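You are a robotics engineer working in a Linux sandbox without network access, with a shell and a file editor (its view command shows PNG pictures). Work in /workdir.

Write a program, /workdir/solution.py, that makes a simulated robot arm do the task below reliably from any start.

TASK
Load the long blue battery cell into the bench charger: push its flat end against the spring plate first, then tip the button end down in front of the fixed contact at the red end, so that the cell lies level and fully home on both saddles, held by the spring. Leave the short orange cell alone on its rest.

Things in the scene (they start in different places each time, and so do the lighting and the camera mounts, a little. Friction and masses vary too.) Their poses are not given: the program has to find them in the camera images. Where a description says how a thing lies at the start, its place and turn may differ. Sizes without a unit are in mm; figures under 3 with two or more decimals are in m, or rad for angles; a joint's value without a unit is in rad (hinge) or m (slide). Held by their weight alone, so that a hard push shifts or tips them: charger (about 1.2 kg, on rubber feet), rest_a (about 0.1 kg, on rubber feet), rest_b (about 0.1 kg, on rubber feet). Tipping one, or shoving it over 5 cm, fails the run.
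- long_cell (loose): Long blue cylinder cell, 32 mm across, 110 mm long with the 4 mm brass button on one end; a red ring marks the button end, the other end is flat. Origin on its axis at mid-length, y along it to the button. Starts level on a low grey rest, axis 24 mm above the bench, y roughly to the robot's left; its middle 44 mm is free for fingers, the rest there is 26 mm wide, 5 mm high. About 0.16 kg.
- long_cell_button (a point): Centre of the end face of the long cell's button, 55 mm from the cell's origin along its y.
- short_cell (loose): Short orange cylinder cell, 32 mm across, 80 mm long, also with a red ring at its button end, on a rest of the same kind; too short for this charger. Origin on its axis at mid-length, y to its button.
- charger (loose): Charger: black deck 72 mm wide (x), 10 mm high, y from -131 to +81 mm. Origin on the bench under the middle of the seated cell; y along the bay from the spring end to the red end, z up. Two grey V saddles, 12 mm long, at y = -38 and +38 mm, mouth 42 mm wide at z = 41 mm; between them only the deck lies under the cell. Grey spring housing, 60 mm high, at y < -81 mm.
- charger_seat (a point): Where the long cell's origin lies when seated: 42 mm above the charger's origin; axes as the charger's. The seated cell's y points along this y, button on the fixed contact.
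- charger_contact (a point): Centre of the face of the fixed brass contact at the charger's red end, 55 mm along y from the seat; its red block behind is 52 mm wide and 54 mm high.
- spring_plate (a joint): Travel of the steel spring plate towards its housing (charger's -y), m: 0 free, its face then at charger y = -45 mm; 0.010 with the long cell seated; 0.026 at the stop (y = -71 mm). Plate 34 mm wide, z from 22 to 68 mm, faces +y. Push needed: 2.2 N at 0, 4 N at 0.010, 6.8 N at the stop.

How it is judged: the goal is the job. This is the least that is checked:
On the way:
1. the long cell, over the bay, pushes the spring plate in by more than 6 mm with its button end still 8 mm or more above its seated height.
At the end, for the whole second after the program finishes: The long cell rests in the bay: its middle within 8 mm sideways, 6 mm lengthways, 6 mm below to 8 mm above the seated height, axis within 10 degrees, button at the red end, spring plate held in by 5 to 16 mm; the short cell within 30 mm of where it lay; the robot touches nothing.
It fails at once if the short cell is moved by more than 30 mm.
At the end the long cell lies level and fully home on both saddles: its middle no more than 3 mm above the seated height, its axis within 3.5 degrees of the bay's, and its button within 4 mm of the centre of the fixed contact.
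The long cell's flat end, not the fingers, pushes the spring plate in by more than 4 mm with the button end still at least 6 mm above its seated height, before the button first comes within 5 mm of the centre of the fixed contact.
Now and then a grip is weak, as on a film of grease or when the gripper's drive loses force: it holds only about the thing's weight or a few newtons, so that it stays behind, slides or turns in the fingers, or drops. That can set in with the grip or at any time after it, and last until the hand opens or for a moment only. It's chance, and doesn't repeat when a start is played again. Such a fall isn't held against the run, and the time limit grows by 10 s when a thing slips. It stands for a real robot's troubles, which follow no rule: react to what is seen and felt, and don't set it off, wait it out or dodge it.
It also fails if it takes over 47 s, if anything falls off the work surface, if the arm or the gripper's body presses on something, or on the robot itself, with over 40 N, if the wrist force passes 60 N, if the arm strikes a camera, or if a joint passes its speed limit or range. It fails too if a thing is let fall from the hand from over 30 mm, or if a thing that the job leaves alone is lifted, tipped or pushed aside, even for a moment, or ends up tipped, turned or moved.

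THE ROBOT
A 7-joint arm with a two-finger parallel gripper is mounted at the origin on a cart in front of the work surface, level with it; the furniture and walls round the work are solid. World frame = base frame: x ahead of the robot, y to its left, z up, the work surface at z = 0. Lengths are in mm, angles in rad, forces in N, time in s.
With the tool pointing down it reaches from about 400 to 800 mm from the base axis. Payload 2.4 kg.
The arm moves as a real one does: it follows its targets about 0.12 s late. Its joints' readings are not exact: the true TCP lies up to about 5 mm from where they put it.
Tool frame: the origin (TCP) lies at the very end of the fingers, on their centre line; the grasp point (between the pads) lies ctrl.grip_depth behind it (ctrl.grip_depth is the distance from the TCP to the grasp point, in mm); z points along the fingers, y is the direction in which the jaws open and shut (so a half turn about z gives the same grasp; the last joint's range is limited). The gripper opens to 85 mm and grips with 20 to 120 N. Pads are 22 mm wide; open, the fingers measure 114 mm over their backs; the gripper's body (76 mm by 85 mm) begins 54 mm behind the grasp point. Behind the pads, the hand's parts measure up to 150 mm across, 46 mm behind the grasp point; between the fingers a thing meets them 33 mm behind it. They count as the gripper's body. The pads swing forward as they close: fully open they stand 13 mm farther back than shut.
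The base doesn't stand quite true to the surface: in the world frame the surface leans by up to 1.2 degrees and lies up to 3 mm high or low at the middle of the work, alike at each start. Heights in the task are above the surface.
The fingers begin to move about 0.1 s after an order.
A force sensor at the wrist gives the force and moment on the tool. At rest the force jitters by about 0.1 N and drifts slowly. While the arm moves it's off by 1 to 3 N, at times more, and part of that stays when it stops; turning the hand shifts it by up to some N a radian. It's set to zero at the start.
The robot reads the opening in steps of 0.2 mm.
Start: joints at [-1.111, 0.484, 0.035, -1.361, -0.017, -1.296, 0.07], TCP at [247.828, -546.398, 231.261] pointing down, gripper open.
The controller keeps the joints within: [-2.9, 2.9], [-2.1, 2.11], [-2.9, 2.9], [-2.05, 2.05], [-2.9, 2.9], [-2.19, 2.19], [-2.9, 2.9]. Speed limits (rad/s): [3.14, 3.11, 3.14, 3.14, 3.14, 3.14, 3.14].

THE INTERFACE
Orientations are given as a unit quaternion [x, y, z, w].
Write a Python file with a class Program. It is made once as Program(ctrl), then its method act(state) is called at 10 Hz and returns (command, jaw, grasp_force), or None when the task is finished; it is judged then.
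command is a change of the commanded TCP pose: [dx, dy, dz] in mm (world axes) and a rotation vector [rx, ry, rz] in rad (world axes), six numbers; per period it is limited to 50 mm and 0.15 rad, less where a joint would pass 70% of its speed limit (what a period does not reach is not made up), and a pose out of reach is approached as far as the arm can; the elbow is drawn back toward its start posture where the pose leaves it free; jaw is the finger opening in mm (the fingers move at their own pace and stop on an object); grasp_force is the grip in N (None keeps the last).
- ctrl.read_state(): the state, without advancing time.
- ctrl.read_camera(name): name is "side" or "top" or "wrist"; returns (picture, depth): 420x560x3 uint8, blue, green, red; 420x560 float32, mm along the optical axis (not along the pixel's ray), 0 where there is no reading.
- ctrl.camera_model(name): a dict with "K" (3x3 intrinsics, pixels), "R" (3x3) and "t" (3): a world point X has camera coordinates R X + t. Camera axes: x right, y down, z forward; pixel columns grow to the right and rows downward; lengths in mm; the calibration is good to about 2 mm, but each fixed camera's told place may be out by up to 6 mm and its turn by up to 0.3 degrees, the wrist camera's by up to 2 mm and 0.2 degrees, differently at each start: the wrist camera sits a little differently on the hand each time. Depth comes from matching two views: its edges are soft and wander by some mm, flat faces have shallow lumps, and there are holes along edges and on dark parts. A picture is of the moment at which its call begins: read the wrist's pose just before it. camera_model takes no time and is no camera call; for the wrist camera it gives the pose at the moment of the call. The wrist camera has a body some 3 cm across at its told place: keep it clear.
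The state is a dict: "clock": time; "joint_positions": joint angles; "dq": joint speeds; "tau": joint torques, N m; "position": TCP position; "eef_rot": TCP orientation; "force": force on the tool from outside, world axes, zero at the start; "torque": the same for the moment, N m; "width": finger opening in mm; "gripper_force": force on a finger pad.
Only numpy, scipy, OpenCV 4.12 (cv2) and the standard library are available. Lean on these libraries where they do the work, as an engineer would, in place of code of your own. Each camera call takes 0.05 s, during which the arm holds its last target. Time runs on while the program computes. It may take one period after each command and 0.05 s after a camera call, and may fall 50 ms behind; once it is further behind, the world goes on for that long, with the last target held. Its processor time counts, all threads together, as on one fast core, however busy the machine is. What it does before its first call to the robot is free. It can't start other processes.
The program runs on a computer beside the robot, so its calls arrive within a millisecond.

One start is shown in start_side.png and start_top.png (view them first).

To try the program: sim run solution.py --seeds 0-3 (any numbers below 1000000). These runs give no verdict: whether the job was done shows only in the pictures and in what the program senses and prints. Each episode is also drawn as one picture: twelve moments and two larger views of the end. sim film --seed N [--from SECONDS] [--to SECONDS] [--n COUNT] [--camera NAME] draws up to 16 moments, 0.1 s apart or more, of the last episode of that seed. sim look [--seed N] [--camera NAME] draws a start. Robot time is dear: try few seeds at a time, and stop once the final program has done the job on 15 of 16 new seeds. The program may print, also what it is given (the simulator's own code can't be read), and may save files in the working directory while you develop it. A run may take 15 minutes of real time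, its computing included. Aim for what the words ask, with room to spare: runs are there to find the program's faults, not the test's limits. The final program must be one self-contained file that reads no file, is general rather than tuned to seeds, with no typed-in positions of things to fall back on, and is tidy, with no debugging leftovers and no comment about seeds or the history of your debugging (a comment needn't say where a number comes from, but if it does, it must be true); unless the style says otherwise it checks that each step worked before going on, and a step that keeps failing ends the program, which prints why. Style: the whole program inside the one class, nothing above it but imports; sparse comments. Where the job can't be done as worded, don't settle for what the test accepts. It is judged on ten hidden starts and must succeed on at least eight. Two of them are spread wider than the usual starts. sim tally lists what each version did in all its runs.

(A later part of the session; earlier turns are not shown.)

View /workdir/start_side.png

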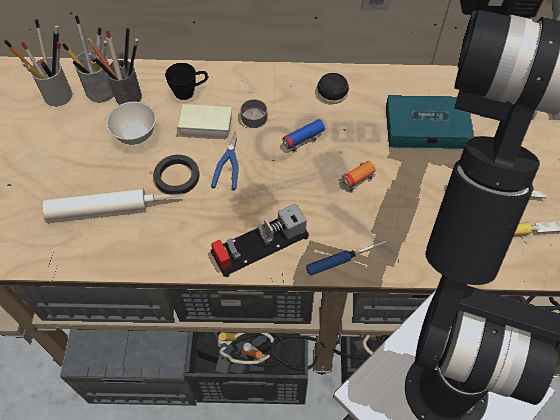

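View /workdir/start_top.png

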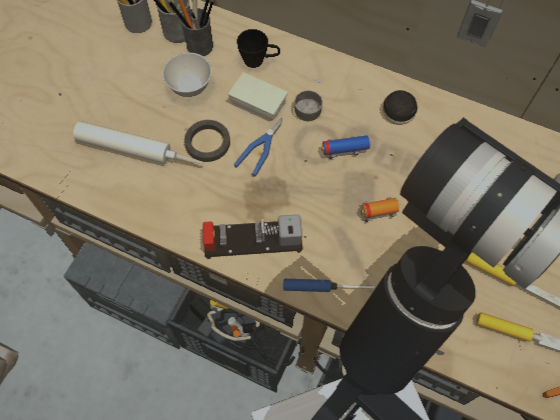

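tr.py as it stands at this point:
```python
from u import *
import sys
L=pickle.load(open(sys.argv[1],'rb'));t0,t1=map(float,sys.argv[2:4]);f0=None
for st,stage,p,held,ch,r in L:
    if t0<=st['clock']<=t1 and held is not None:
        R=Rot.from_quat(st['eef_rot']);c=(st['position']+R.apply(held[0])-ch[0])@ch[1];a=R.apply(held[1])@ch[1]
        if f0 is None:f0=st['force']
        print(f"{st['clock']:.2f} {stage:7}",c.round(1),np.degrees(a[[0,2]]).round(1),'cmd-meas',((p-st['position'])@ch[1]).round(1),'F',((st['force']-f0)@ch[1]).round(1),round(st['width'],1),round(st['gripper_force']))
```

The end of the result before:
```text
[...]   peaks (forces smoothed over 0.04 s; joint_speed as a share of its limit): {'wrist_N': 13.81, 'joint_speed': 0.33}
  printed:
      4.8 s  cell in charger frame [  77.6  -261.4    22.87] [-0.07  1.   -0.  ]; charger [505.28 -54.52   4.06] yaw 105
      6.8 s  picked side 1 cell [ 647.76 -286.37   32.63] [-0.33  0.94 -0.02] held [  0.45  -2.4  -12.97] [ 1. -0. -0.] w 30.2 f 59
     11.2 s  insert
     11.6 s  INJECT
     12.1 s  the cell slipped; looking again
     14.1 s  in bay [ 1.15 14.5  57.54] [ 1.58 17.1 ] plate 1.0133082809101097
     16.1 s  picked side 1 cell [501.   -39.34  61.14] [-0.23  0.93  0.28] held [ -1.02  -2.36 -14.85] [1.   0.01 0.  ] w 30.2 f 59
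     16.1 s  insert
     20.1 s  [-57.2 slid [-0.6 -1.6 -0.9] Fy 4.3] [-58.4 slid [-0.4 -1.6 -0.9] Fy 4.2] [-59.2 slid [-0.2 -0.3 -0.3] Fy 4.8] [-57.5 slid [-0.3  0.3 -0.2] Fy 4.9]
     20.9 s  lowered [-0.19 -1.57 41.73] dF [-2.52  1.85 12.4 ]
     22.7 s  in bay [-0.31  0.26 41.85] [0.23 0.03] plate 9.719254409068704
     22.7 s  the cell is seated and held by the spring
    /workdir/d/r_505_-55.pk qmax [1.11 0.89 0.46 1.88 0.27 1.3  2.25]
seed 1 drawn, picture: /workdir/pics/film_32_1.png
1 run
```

```bash
cd /workdir; sim film --seed 13 --from 10.1 --to 14.3 --n 16 --camera wrist; python3 tr.py d/r_613_43.pk 10 13.8; cat solution.py
```

View /workdir/pics/part_6_13.png

```text
picture: /workdir/pics/part_6_13.png
10.00 carry   [  2.9 -98.8  97.7] [ 1.2 -0.2] cmd-meas [ 1.1 36.8 -0.3] F [0. 0. 0.] 30.2 59
10.15 carry   [  4.1 -77.3  97.8] [ 0.9 -0.1] cmd-meas [-0.2 32.8 -0.2] F [ 1.   0.1 -0.4] 30.2 59
10.25 carry   [  4.5 -64.   97.9] [ 0.8 -0.1] cmd-meas [-1.  37.  -0.2] F [1.1 0.4 0.1] 30.2 59
10.40 carry   [  4.8 -42.5  98.3] [ 0.5 -0.1] cmd-meas [-2.4 33.  -0.5] F [0.3 0.  2.3] 34.0 0
10.50 carry   [  4.7 -58.1  83. ] [0.7 7.4] cmd-meas [-1.9 19.5 -0.5] F [ 0.4 -0.2  3. ] 34.0 0
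10.65 carry   [  3.8 -37.9  82.8] [0.2 7.5] cmd-meas [-0.7 -0.6 -0.4] F [0.2 1.4 2.1] 34.0 0
10.75 carry   [  3.6 -36.7  82.9] [0.2 7.5] cmd-meas [-0.5  1.5  0.3] F [0.5 0.5 3.4] 27.5 99
10.85 carry   [  3.8 -37.5  83.2] [0.4 7.4] cmd-meas [-0.9  9.1  1.5] F [1.  0.3 2.8] 27.5 99
10.95 carry   [  3.6 -36.3  83.9] [0.5 6.9] cmd-meas [-1.  18.2  3.2] F [ 0.6 -0.6  1.4] 27.5 99
11.05 carry   [  3.4 -30.   85.5] [0.5 6. ] cmd-meas [-1.4 25.5  5. ] F [-0.   0.4 -0.2] 27.5 99
11.15 carry   [  3.2 -19.4  88.2] [0.2 4.7] cmd-meas [-1.8 25.2  5.2] F [ 0.7  0.  -0.5] 27.5 99
11.25 carry   [ 2.8 -6.1 91.6] [-0.1  3.1] cmd-meas [-1.8 18.8  4. ] F [1.1 0.9 0.7] 27.5 99
11.35 carry   [ 2.1  6.  94.5] [-0.4  1.7] cmd-meas [-1.3 10.2  2.6] F [0.7 1.2 0.4] 27.5 99
11.45 carry   [ 1.5 13.5 96.5] [-0.6  0.7] cmd-meas [-0.6  2.7  1.2] F [0.6 1.5 0.2] 27.5 99
11.55 carry   [ 1.  -3.7 98.2] [-0.6  2. ] cmd-meas [-0.3  4.4 -1.8] F [0.3 1.  0.1] 27.5 99
11.70 carry   [ 1.4 -3.7 98. ] [-0.6  2.2] cmd-meas [-0.6 14.2 -5.8] F [0.4 0.  0.5] 27.5 99
11.80 carry   [ 1.7  1.5 92.1] [-0.6  5.7] cmd-meas [-0.9 13.9 -4.9] F [0.3 1.1 0.3] 27.5 99
11.90 carry   [ 1.   8.6 84. ] [-0.2 11.4] cmd-meas [-0.4  7.1 -1.9] F [ 0.7 -0.5  2.9] 27.5 99
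12.00 carry   [ 1.1 11.6 79.6] [ 0.2 15.1] cmd-meas [-0.9  4.5 -0.7] F [ 0.5 -0.2 -0.9] 27.5 99
12.10 carry   [ 1.9 12.  78.5] [-0.4 15.9] cmd-meas [-1.6  4.1 -1.9] F [ 0.6 -0.4 -0.5] 27.5 99
12.25 carry   [ 1.9 14.4 78.2] [-0.5 16.2] cmd-meas [-1.5  1.8 -4.8] F [ 0.4  0.2 -0. ] 27.5 99
12.35 carry   [ 1.8 16.  77.6] [-0.6 16.3] cmd-meas [-1.3  0.2 -7.3] F [0.3 0.4 0.1] 27.5 99
12.45 carry   [ 1.4 17.4 74.9] [-0.6 16.4] cmd-meas [-0.9 -1.2 -7.7] F [-0.   0.5 -0.1] 27.5 99
12.55 carry   [ 0.9 17.3 71.4] [-0.4 16.4] cmd-meas [-0.6 -1.  -5.6] F [0.3 0.2 0.1] 27.5 99
12.65 carry   [ 0.7 16.7 68.2] [-0.2 16.4] cmd-meas [-0.5 -0.5 -2.4] F [ 0.8  0.  -0.2] 27.5 99
12.75 carry   [ 0.5 16.4 66.3] [-0.1 16.4] cmd-meas [-0.4 -0.1 -0.5] F [ 0.1  0.4 -0.5] 27.5 99
12.85 carry   [ 1.  15.4 66.3] [ 0.3 16.5] cmd-meas [-0.6 -0.8 -1.6] F [0.3 0.1 0.1] 27.5 99
13.00 carry   [ 1.1 15.2 66.3] [ 0.2 16.5] cmd-meas [-0.9 -2.1 -4.2] F [0.4 0.2 0.3] 27.5 99
13.10 carry   [ 1.6 14.8 65.5] [ 0.2 16.5] cmd-meas [-1.6 -3.2 -6.1] F [ 0.6 -0.3  0.4] 27.5 99
13.20 carry   [ 1.1 13.7 63.1] [ 0.1 16.4] cmd-meas [-1.2 -2.9 -5. ] F [ 0.3 -0.2  0.2] 27.5 99
13.30 carry   [ 0.4 12.7 60.3] [-0.  16.4] cmd-meas [-0.4 -1.9 -2.1] F [ 0.4  0.4 -0. ] 27.5 99
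13.40 carry   [ 0.2 11.7 58.7] [-0.1 16.4] cmd-meas [-0.1 -0.9 -0.5] F [ 0.5 -0.1 -0.3] 27.5 99
13.50 release [ 0.3 11.2 58.5] [-0.1 16.4] cmd-meas [-0.3 -0.4 -0.3] F [ 0.4  0.2 -0.1] 27.5 99
13.60 release [ 0.4 10.8 58.5] [-0.  16.4] cmd-meas [-0.4 -0.1 -0.3] F [ 0.4  0.4 -0. ] 27.5 99
13.70 release [ 0.5 10.4 58.6] [-0.  16.3] cmd-meas [-0.5  0.4 -0.3] F [0.4 0.3 2. ] 40.8 0
13.80 release [ 0.5  9.9 58.6] [ 0.  16.3] cmd-meas [-0.  -0.4  3.1] F [0.4 0.2 1.9] 48.0 0
from itertools import product
from types import SimpleNamespace

import cv2
import numpy as np
from scipy import ndimage
from scipy.optimize import least_squares
from scipy.spatial.transform import Rotation


class Program:
    """Loads the long cell into the charger. Lengths in mm; a cell pose is (centre, axis)."""

    EX, EY, EZ = np.eye(3)
    RADIUS, HALF_LENGTH, RING_START = 16.0, 55.0, 39.0
    # Charger frame.
    SEAT_Z, PLATE_Y = 42.0, -45.0
    BLOCK_Y, BLOCK_EDGE, BLOCK_Z = 67.3, 76.6, 54.0
    HOUSING_Y, HOUSING_EDGE, HOUSING_Z = -103.0, -82.5, 60.0
    PUSHED_Y, CLEAR_Y, TILT = -58.7, -56.8, 0.29
    CARRY_Z, VIEW_Z = 98.0, 115.0
    # Outline of a finger and its linkage against the distance behind the TCP.
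    FINGER_THICKNESS = (0, 8, 30, 36, 42, 58, 72), (9, 14, 14, 21, 33, 34, 42)
    FINGER_HALF_WIDTH = (36, 42, 56, 62), (12, 14, 14, 19)
    # The elbow nears its limit when the wrist, this far behind the TCP, comes this near the base.
    WRIST_OFFSET, WRIST_RADIUS = 310.0, 455.0
    GRIP, FIRM_GRIP = 60.0, 100.0
    ATTEMPTS = 6

    class GiveUp(Exception):
        pass

    def __init__(self, ctrl):
        self.ctrl = ctrl
        self.jaw, self.grip = 85.0, self.GRIP
        self.state = self.position = self.rotation = self.home = None
        self.charger = self.charger_start = self.charger_side = None
        self.short_cell = self.held = None
        self.bay_aim = self.aims = self.trim = None
        self.jaw_centre = 0.0
        self.blocked = []
        self.steps = self.run()

    def act(self, state):
        self.state = state
        try:
            return next(self.steps), self.jaw, self.grip
        except StopIteration:
            return None
        except self.GiveUp as reason:
            self.say(f"giving up: {reason}")
            return None

    def say(self, text):
        print(f"{self.state['clock']:5.1f} s  {text}")

    # ---- the job ----

    def run(self):
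        self.resync()
        self.home = self.position, self.rotation
        cell = yield from self.survey()
        for attempt in range(self.ATTEMPTS + 1):
            cell, side, view = yield from self.locate_cell(cell)
            if self.is_loaded(cell, view):
                self.say("the cell is seated and held by the spring")
                return
            if attempt == self.ATTEMPTS:
                break
            trouble = yield from self.pick(cell, side, view)
            if not trouble and not self.in_bay(cell):
                trouble = yield from self.carry(cell)
            if not trouble:
                trouble = yield from self.insert()
            if trouble:
                self.say(f"{trouble}; looking again")
            cell = self.held_in_world()
            yield from self.release()
        raise self.GiveUp(f"the cell is not seated after {self.ATTEMPTS} attempts")

    def survey(self):
        """Rough poses from the fixed cameras; returns the long cell's, if it is in sight."""
        cell = None
        for _ in range(3):
            for name in ("side", "top"):
                view = self.look(name)
                self.charger = self.charger or self.spot_charger(view)
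                cell = cell or self.spot_cell(view)
                if self.short_cell is None:
                    self.short_cell = self.spot_short_cell(view)
                yield from self.wait(1)
            if self.charger and cell:
                break
        if not self.charger:
            raise self.GiveUp("no charger in sight")
        return cell

    def locate_cell(self, guess):
        """Measures the cell from above, with the hand turned as it will be for the grasp."""
        searches = 0
        for _ in range(10):
            if guess is None:
                if searches == 3:
                    break
                guess = yield from self.search(searches)
                searches += 1
                continue
            side = self.side_for(guess)
            if self.in_bay(guess):
                view = yield from self.measure_charger(side)
            else:
                if side != self.charger_side:
                    yield from self.measure_charger(side)
                yield from self.hover(guess[0], self.pointing_down(side * guess[1], self.EZ))
                view = self.look("wrist")
            cell = self.spot_cell(view)
            if cell and self.same_pose(cell, guess, 30, 0.5) and self.side_for(cell, side) == side:
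                yield from self.wait(2)
                view = self.look("wrist")
                again = self.spot_cell(view)
                if again and self.same_pose(cell, again, 1.5, 0.05):
                    return again, side, view
                cell = again
            guess = cell
        raise self.GiveUp("the long cell was not found lying still")

    def search(self, stage):
        if self.charger_side is None:
            yield from self.measure_charger(1)
        elif stage == 1:
            yield from self.move(np.r_[self.position[:2], 300.0], self.rotation, 350)
        elif stage == 2:
            yield from self.move(*self.home, 450)
        for name in ("wrist", "side", "top"):
            cell = self.spot_cell(self.look(name))
            yield from self.wait(1)
            if cell:
                return cell
        return None

    def measure_charger(self, side):
        # The camera's mounting error only cancels if the hand faces the same way when it inserts.
        for _ in range(3):
            origin, axes = self.charger
            rotation = self.pointing_down(side * axes[:, 1], self.EZ)
            yield from self.hover(origin + axes[:, 1] * (-15 if side > 0 else -5), rotation, 10)
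            view = self.look("wrist")
            fitted = self.fit_charger(view)
            if fitted is None:
                if self.charger_side == side:
                    return view
                continue
            self.charger = fitted
            if np.linalg.norm((fitted[0] - origin)[:2]) < 20 and fitted[1][:, 1] @ axes[:, 1] > 0.99:
                if self.charger_side is None:
                    self.charger_start = fitted[0]
                self.charger_side = side
                return view
        raise self.GiveUp("the wrist camera could not measure the charger")

    def pick(self, cell, side, view):
        position, rotation, self.jaw, room = self.plan_grasp(cell, side, view)
        self.grip = self.GRIP
        self.held = self.to_tool(cell, position, rotation)
        approach = rotation.apply(self.EZ)
        cramped = room < 3.5 or self.jaw < 58 or self.blocked
        yield from self.move(position - (55 if cramped else 45) * approach, rotation, 200, settle=1)
        if (yield from self.move(position, rotation, 35 if cramped else 60, limit=9, settle=2)):
            yield from self.move(self.position - 1.5 * approach, self.rotation, 30, limit=60, settle=1)
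            if (self.position - cell[0]) @ approach < 4:
                self.blocked.append(position)
                return "the fingers met something on the way down"
        self.jaw = 0.0
        for _ in range(10):
            width = self.state["width"]
            yield from self.wait(1)
            if width < 35 and abs(self.state["width"] - width) < 0.3:
                break
        held = self.see_held()
        if held is None or not 27 < self.state["width"] < 34:
            return "the grasp missed"
        self.held = held
        self.jaw_centre = held[0][1]
        return self.check_squeeze()

    def carry(self, start):
        raised = self.position + self.EZ * max(self.CARRY_Z - self.to_charger(start)[0][2], 10)
        above_bay = self.bay_pose(self.PLATE_Y + 7, self.CARRY_Z, 0)
        trouble = yield from self.move(self.position + 10 * self.EZ, self.rotation, 60,
                                       watch=self.check_grip, settle=1)
        trouble = trouble or (yield from self.move(raised, self.rotation, 130,
                                                   watch=self.check_grip, settle=0))
        for position, rotation in self.route(above_bay):
            trouble = trouble or (yield from self.move(position, rotation, 180,
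                                                       watch=self.check_grip, settle=1))
        if not trouble and self.suits_bay(-self.held[0] @ self.held[1]):
            return None
        if self.holding():
            here = self.held_in_world()[0]
            back, onward = (np.linalg.norm((here - pose[0])[:2]) for pose in (start, above_bay))
            if trouble and back < onward:
                yield from self.set_down(start)
            else:
                yield from self.set_down(self.bay_pose(self.PLATE_Y + 4, self.SEAT_Z + 8, self.TILT))
                yield from self.leave_in_bay()
        return trouble or "this grasp does not suit the bay"

    def route(self, goal):
        """Hand poses to the goal, bent where the straight way leads over the short cell."""
        end, rotation = self.hand_for(goal)
        if self.short_cell is None:
            return [(end, rotation)]
        across = self.unit(np.cross(end - self.position, self.EZ))

        def cost(via):
            path = np.array([self.arc(*leg, share) for leg in ((self.position, via), (via, end))
                             for share in np.linspace(0, 1, 10)])
            gaps = np.linalg.norm((path - self.short_cell)[:, :2], axis=1)
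            wanted = min(100, gaps[0], gaps[-1])
            length = np.linalg.norm(np.diff(path, axis=0), axis=1).sum()
            cramped = max(self.WRIST_RADIUS - np.hypot(*via[:2]), 0)
            return length + 5 * (max(wanted - gaps.min(), 0) + cramped)

        middle = self.arc(self.position, end, 0.5)
        shift = min(range(-140, 141, 20), key=lambda s: cost(middle + s * across) + abs(s))
        if shift == 0:
            return [(end, rotation)]
        via = middle + shift * across
        return [(via, self.turn_towards(end, rotation)(0.5)), (end, rotation)]

    def insert(self):
        centre, axis = self.to_charger(self.held_in_world())
        if self.button_is_down(centre, axis):
            flat_y, flat_z, tilt = self.flat_end_y(), self.SEAT_Z + 7, max(np.arcsin(axis[2]), 0.0)
        else:
            flat_y, flat_z, tilt = self.PLATE_Y + (6 if centre[2] > 75 else 0), self.SEAT_Z + 11, self.TILT
        self.bay_aim = np.array([flat_y, flat_z, tilt])
        trouble = yield from self.move(*self.hand_for(self.bay_pose(*self.bay_aim)), 60, turn_speed=0.45,
                                       limit=15, watch=self.check_grip, settle=1)
        self.aims, self.trim = [self.position] * 2, np.zeros(3)
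        # The flat end sinks all the while, so its drag on the plate helps to hold the charger down.
        trouble = trouble or (yield from self.glide(self.PUSHED_Y, flat_z - 2.5, tilt, 12))
        for _ in range(4):
            trouble = trouble or (yield from self.glide(self.PUSHED_Y, self.bay_aim[1] - 0.5, tilt, 2))
            if self.flat_end_y() < self.CLEAR_Y:
                break
        else:
            trouble = trouble or "the spring plate did not go in far enough"
        trouble = trouble or (yield from self.glide(self.PUSHED_Y, self.SEAT_Z + 3.5, min(tilt, 0.05),
                                                    2 + int(30 * tilt)))
        trouble = trouble or (yield from self.glide(-self.HALF_LENGTH - 1.5, self.SEAT_Z + 2, 0, 4))
        if trouble:
            yield from self.leave_in_bay()
        else:
            yield from self.lower_onto_saddles()
        return trouble
< truncated lines 294-511 >
...                     self.RADIUS - abs(y) + 2, -behind], axis=0)
            room = np.partition(np.r_[gaps, np.full(4, 50)], 3)[3]
            cost += 15 * max(3.5 - room, 0) + 25 * (side < 0 and shift > -5)
            wrist = position - self.WRIST_OFFSET * rotation.apply(self.EZ)
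            cost += 2 * max(self.WRIST_RADIUS - np.hypot(*wrist[:2]), 0)
            cost += 20 * (not self.suits_bay(side * shift))
            cost += sum(5 * max(12 - np.linalg.norm(position - tried), 0) for tried in self.blocked)
            if not best or cost < best[0]:
                best = cost, position, rotation, float(opening), room
        return best[1:]

    # ---- motion ----

    def resync(self):
        self.position = self.state["position"].copy()
        self.rotation = Rotation.from_quat(self.state["eef_rot"])

    def wait(self, periods):
        for _ in range(periods):
            yield np.zeros(6)

    def step_to(self, position, rotation):
        command = np.r_[position - self.position, (rotation * self.rotation.inv()).as_rotvec()]
        self.position, self.rotation = position, rotation
        return command

    def halt(self):
        yield self.step_to(self.state["position"].copy(), Rotation.from_quat(self.state["eef_rot"]))
        yield from self.wait(1)

    @staticmethod
    def arc(start, end, share):
        """A point on the way round the base from start to end."""
        first, last = complex(*start[:2]), complex(*end[:2])
        point = first * (last / first) ** share
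        return np.array([point.real, point.imag, start[2] + share * (end[2] - start[2])])

    def turn_towards(self, position, rotation):
        """Interpolates from the present orientation, the way round that the last joint allows."""
        start = self.rotation
        yaw = (sum(self.heading(position, rotation.apply(self.EX)))
               - sum(self.heading(self.position, start.apply(self.EX))))
        rest = (start.inv() * Rotation.from_rotvec(-yaw * self.EZ) * rotation).as_rotvec()
        return lambda share: (Rotation.from_rotvec(share * yaw * self.EZ) * start
                              * Rotation.from_rotvec(share * rest))

    def move(self, position, rotation, speed, turn_speed=1.3, limit=25, watch=None, settle=3):
        """Moves the hand; stops early and returns why if the force or `watch` objects."""
        start, force = self.position, self.state["force"].copy()
        turn = self.turn_towards(position, rotation)
        angle = 4 * (turn(0.25) * self.rotation.inv()).magnitude()
        periods = 10 * max(np.linalg.norm(position - start) / speed, angle / turn_speed, 0.1)
        ramp = 4 if speed > 100 and periods > 3 else 2
        profile = np.convolve(np.ones(int(np.ceil(periods))), np.ones(ramp))
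        shares = np.r_[np.cumsum(profile) / profile.sum(), np.ones(settle)]
        for index, share in enumerate(shares):
            yield self.step_to(self.arc(start, position, share), turn(share))
            if np.linalg.norm(self.state["force"] - force) > limit:
                yield from self.halt()
                return "the hand met resistance"
            trouble = watch and (len(shares) - index) % 2 == 1 and watch()
            if trouble:
                yield from self.wait(2)
                return trouble
        return None

    def hover(self, point, rotation, extra=0):
        outward = max(self.WRIST_RADIUS / np.hypot(*point[:2]), 1)
        position = np.r_[point[:2] * outward, self.charger[0][2] + self.VIEW_Z + extra]
        if self.position[2] < position[2] - 25 and np.linalg.norm((position - self.position)[:2]) > 50:
            yield from self.move(np.r_[self.position[:2], position[2]], self.rotation, 250, settle=0)
        for _ in range(2):
            yield from self.move(position, rotation, 400)
            self.resync()
            if (np.linalg.norm(self.position - position) < 10
                    and (self.rotation * rotation.inv()).magnitude() < 0.1):
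                break

    # ---- vision ----

    def look(self, name):
        state = self.ctrl.read_state()
        model = self.ctrl.camera_model(name)
        picture, depth = self.ctrl.read_camera(name)
        rows, columns = np.indices(depth.shape, dtype=np.float32)
        pixels = np.dstack([columns, rows, np.ones_like(rows)])
        rays = cv2.transform(pixels, model["R"].T @ np.linalg.inv(model["K"]))
        eye = -model["R"].T @ model["t"]
        points = rays * depth[..., None] + eye.astype(np.float32)
        hue, saturation, value = cv2.split(cv2.cvtColor(picture, cv2.COLOR_BGR2HSV))
        valid = depth > 0
        vivid = (saturation > 105) & (value > 35)
        filled = cv2.medianBlur(depth, 5)
        view = SimpleNamespace(
            close=name == "wrist", state=state, eye=eye, rays=rays, points=points, valid=valid,
            area=(depth / model["K"][0, 0]) ** 2, grey=saturation < 60, dark=value < 90,
            edges=cv2.morphologyEx(filled, cv2.MORPH_GRADIENT, np.ones((3, 3))) > 4,
            blue=vivid & (hue > 98) & (hue < 130), red=vivid & ((hue < 7) | (hue > 170)),
            orange=(hue >= 8) & (hue < 22) & (saturation > 150) & (value > 90))
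        view.normal, view.level = self.fit_bench(points[::6, ::6][valid[::6, ::6]])
        view.height = points @ view.normal.astype(np.float32) - view.level
        view.on_bench = valid & (view.height > 10) & (view.height < 120)
        return view

    def fit_bench(self, points):
        points = points[(abs(points[:, 2]) < 25) & (np.hypot(points[:, 0], points[:, 1]) > 300)]
        if len(points) < 200:
            return self.EZ, 0.0
        design = np.c_[points[:, :2], np.ones(len(points))]
        misfit = points[:, 2] - np.median(points[:, 2])
        for share in (70, 60, 60, 60):
            keep = abs(misfit) < np.percentile(abs(misfit), share)
            plane = np.linalg.lstsq(design[keep], points[keep, 2], rcond=None)[0]
            misfit = points[:, 2] - design @ plane
        normal = self.unit(np.r_[-plane[:2], 1])
        return normal, plane[2] * normal[2]

    def blobs(self, view, mask, least_area):
        """Connected parts of a mask that cover at least so many mm^2, largest first."""
        closed = cv2.morphologyEx(mask.astype(np.uint8), cv2.MORPH_CLOSE, np.ones((3, 3)))
        count, labels = cv2.connectedComponents(closed)
        areas = np.bincount(labels[mask], view.area[mask], count)
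        return [(labels == label) & mask for label in np.argsort(-areas) if areas[label] > least_area]

    @staticmethod
    def grow(mask, pixels):
        return cv2.dilate(mask.astype(np.uint8), np.ones((2 * pixels + 1,) * 2)) > 0

    def spot_short_cell(self, view):
        reach = np.hypot(view.points[..., 0], view.points[..., 1])
        mask = view.orange & view.on_bench & (view.height > 20) & (view.points[..., 0] > 150) & (reach < 900)
        for blob in self.blobs(view, mask, 600):
            if (self.grow(blob, 2) & view.red).sum() > 3:
                return view.points[blob].mean(axis=0)
        return None

    def spot_charger(self, view):
        """A red block with a dark deck and, beyond it, a grey housing."""
        housing = view.points[view.valid & view.grey & (abs(view.height - self.HOUSING_Z + 3) < 10)]
        deck = view.points[view.valid & view.dark & (abs(view.height - 12) < 12)]
        span = self.BLOCK_Y - self.HOUSING_Y
        for blob in self.blobs(view, view.red & view.on_bench & (view.height > 25), 500):
            heights = view.height[blob]
            block = view.points[blob][heights >= np.median(heights)].mean(axis=0)
            near = housing[abs(np.linalg.norm((housing - block)[:, :2], axis=1) - span) < 30]
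            best = 30, None
            for point in near[::max(len(near) // 40, 1)]:
                group = near[np.linalg.norm((near - point)[:, :2], axis=1) < 35]
                middle = (block + group.mean(axis=0)) / 2
                score = min(len(group), np.sum(np.linalg.norm((deck - middle)[:, :2], axis=1) < 40))
                if score > best[0]:
                    best = score, group.mean(axis=0)
            if best[1] is not None:
                return self.charger_frame(view, block, best[1])
        return None

    def charger_frame(self, view, block, housing):
        across = self.unit(np.cross(block - housing, view.normal))
        along = np.cross(view.normal, across)
        foot = block - (block @ view.normal - view.level) * view.normal
        return foot - self.BLOCK_Y * along, np.column_stack([across, along, view.normal])

    def charger_points(self, view, mask=True):
        return (view.points[view.valid & mask] - self.charger[0]) @ self.charger[1]

    def fit_charger(self, view):
        """Refines the charger's pose from the top faces of its red block and its housing."""
        origin, axes = self.charger
        centres = []
        for mask, y, z, width, length in ((view.red, self.BLOCK_Y, self.BLOCK_Z, 47, 19),
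                                          (view.grey, self.HOUSING_Y, self.HOUSING_Z, 45, None)):
            points = self.charger_points(view, mask & (abs(view.height - z) < 2))
            points = points[(abs(points[:, 0]) < 55) & (abs(points[:, 1] - y) < 35)]
            if len(points) < 150:
                return None
            middle = np.median(points, axis=0)
            points = points[abs(points[:, 1] - middle[1]) < (14 if length else 20)]
            low, high = np.percentile(points, [2, 98], axis=0)
            if abs(high[0] - low[0] - width) > 6 or (length and abs(high[1] - low[1] - length) > 4):
                return None
            centres.append(origin + axes @ (low + high) / 2)
        return self.charger_frame(view, *centres)

    def track_charger(self, view):
        """Follows the red block, or the housing, whichever the camera sees past the held cell."""
        if self.charger_side > 0:
            points, edge, top = self.charger_points(view, view.red), self.BLOCK_EDGE, self.BLOCK_Z
        else:
            points, edge, top = self.charger_points(view, view.grey), self.HOUSING_EDGE, self.HOUSING_Z
        points = points[(abs(points[:, 0]) < 35) & (abs(points[:, 1] - edge + 10) < 14)]
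        points = points[abs(points[:, 2] - top) < 4]
        if len(points) < 300:
            return
        level = np.median(points[:, 2])
        low, high = np.percentile(points[abs(points[:, 2] - level) < 1.7], [2, 98], axis=0)
        if abs(high[0] - low[0] - 46) < 4:
            origin, axes = self.charger
            self.charger = origin + axes @ [(low[0] + high[0]) / 2, high[1] - edge, level - top], axes
        if np.linalg.norm((self.charger[0] - self.charger_start)[:2]) > 35:
            raise self.GiveUp("the charger slides away before the spring gives")

    def spot_cell(self, view):
        """The highest blue body with a red ring; exact if seen by the wrist camera."""
        mask = view.blue & view.on_bench & (view.height > (26.5 if view.close else 15))
        blobs = self.blobs(view, mask, 700)
        for blob in sorted(blobs, key=lambda blob: -np.median(view.height[blob])):
            if view.close:
                cell = self.fit_cell(view, blob)
                if cell:
                    return cell
                continue
            ring = view.points[self.grow(blob, 2) & view.red & view.on_bench]
            centre, axis = self.main_axis(view.points[blob])
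            if len(ring) > 3 and abs((ring.mean(axis=0) - centre) @ axis) > 25:
                axis = self.unit(axis * [1, 1, 0]) * np.sign((ring.mean(axis=0) - centre) @ axis)
                return centre + 8 * axis - 10 * self.EZ, axis
        return None

    def see_held(self, view=None):
        """The cell's pose in the tool frame, or None if it is not between the fingers."""
        view = view or self.look("wrist")
        position, rotation = view.state["position"], Rotation.from_quat(view.state["eef_rot"])
        mask = view.blue & view.valid
        x, y, z = rotation.inv().apply(view.points[mask] - position).T
        mask[mask] = (abs(x) < 90) & (abs(y) < 22) & (z < 5 + abs(x) / 3)
        for blob in self.blobs(view, mask, 500)[:1]:
            cell = self.fit_cell(view, blob, rotation.apply(self.held[1]))
            if cell:
                return self.to_tool(cell, position, rotation)
        return None

    @staticmethod
    def main_axis(points):
        return points.mean(axis=0).astype(float), np.linalg.eigh(np.cov(points.T))[1][:, 2]

    def fit_cell(self, view, blob, known_axis=None):
        """Cylinder fit to the depth; the ring, or else the flat end, places it lengthways."""
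        points = view.points[blob & ~view.edges & ndimage.minimum_filter(view.blue, 5)]
        if len(points) < 150:
            return None
        points = points[::max(len(points) // 500, 1)]
        middle, axis = self.main_axis(points)
        across = self.unit(np.cross(axis, view.eye - middle))
        basis = np.column_stack([across, np.cross(across, axis)])

        def line(p):
            return middle + basis @ p[:2], self.unit(axis + basis @ p[2:])

        def misfit(p):
            centre, direction = line(p)
            return np.linalg.norm(np.cross(points - centre, direction), axis=1) - self.RADIUS

        fit = least_squares(misfit, [0, -13, 0, 0], loss="soft_l1", x_scale=[1, 1, 0.03, 0.03],
                            ftol=1e-4, max_nfev=15)
        if np.median(abs(fit.fun)) > 1.2:
            return None
        centre, axis = line(fit.x)

        def crossings(mask):
            """Where, along the axis, the mask's central rays enter and leave the cylinder."""
            rays, offset = view.rays[mask], view.eye - centre
            flat_rays, flat_offset = rays - np.outer(rays @ axis, axis), offset - (offset @ axis) * axis
            square = np.sum(flat_rays ** 2, axis=1)
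            nearest = -(flat_rays @ flat_offset) / square
            miss = np.linalg.norm(flat_offset + nearest[:, None] * flat_rays, axis=1)
            chord = np.sqrt(np.maximum(self.RADIUS ** 2 - miss ** 2, 0) / square)
            radius = np.linalg.norm(np.cross(view.points[mask] - centre, axis), axis=1)
            keep = (miss < 10) & (abs(radius - self.RADIUS) < 4)
            return [(offset @ axis + (nearest + s * chord) * (rays @ axis))[keep] for s in (-1, 1)]

        border = crossings(view.red & view.valid & self.grow(blob, 4))[0]
        if len(border) > 10:
            sign = np.sign(np.median(border))
            ring = sign * crossings(view.red & view.valid & self.grow(blob, 14))[0]
            start = np.percentile(ring[abs(ring - abs(np.median(border))) < 13], 2)
            return centre + sign * (start - self.RING_START) * axis, sign * axis
        if known_axis is None:
            return None
        sign = np.sign(known_axis @ axis)
        flat_end = np.percentile(np.max(sign * np.array(crossings(blob)), axis=0), 0.5)
        return centre + sign * (flat_end + self.HALF_LENGTH) * axis, sign * axis
```

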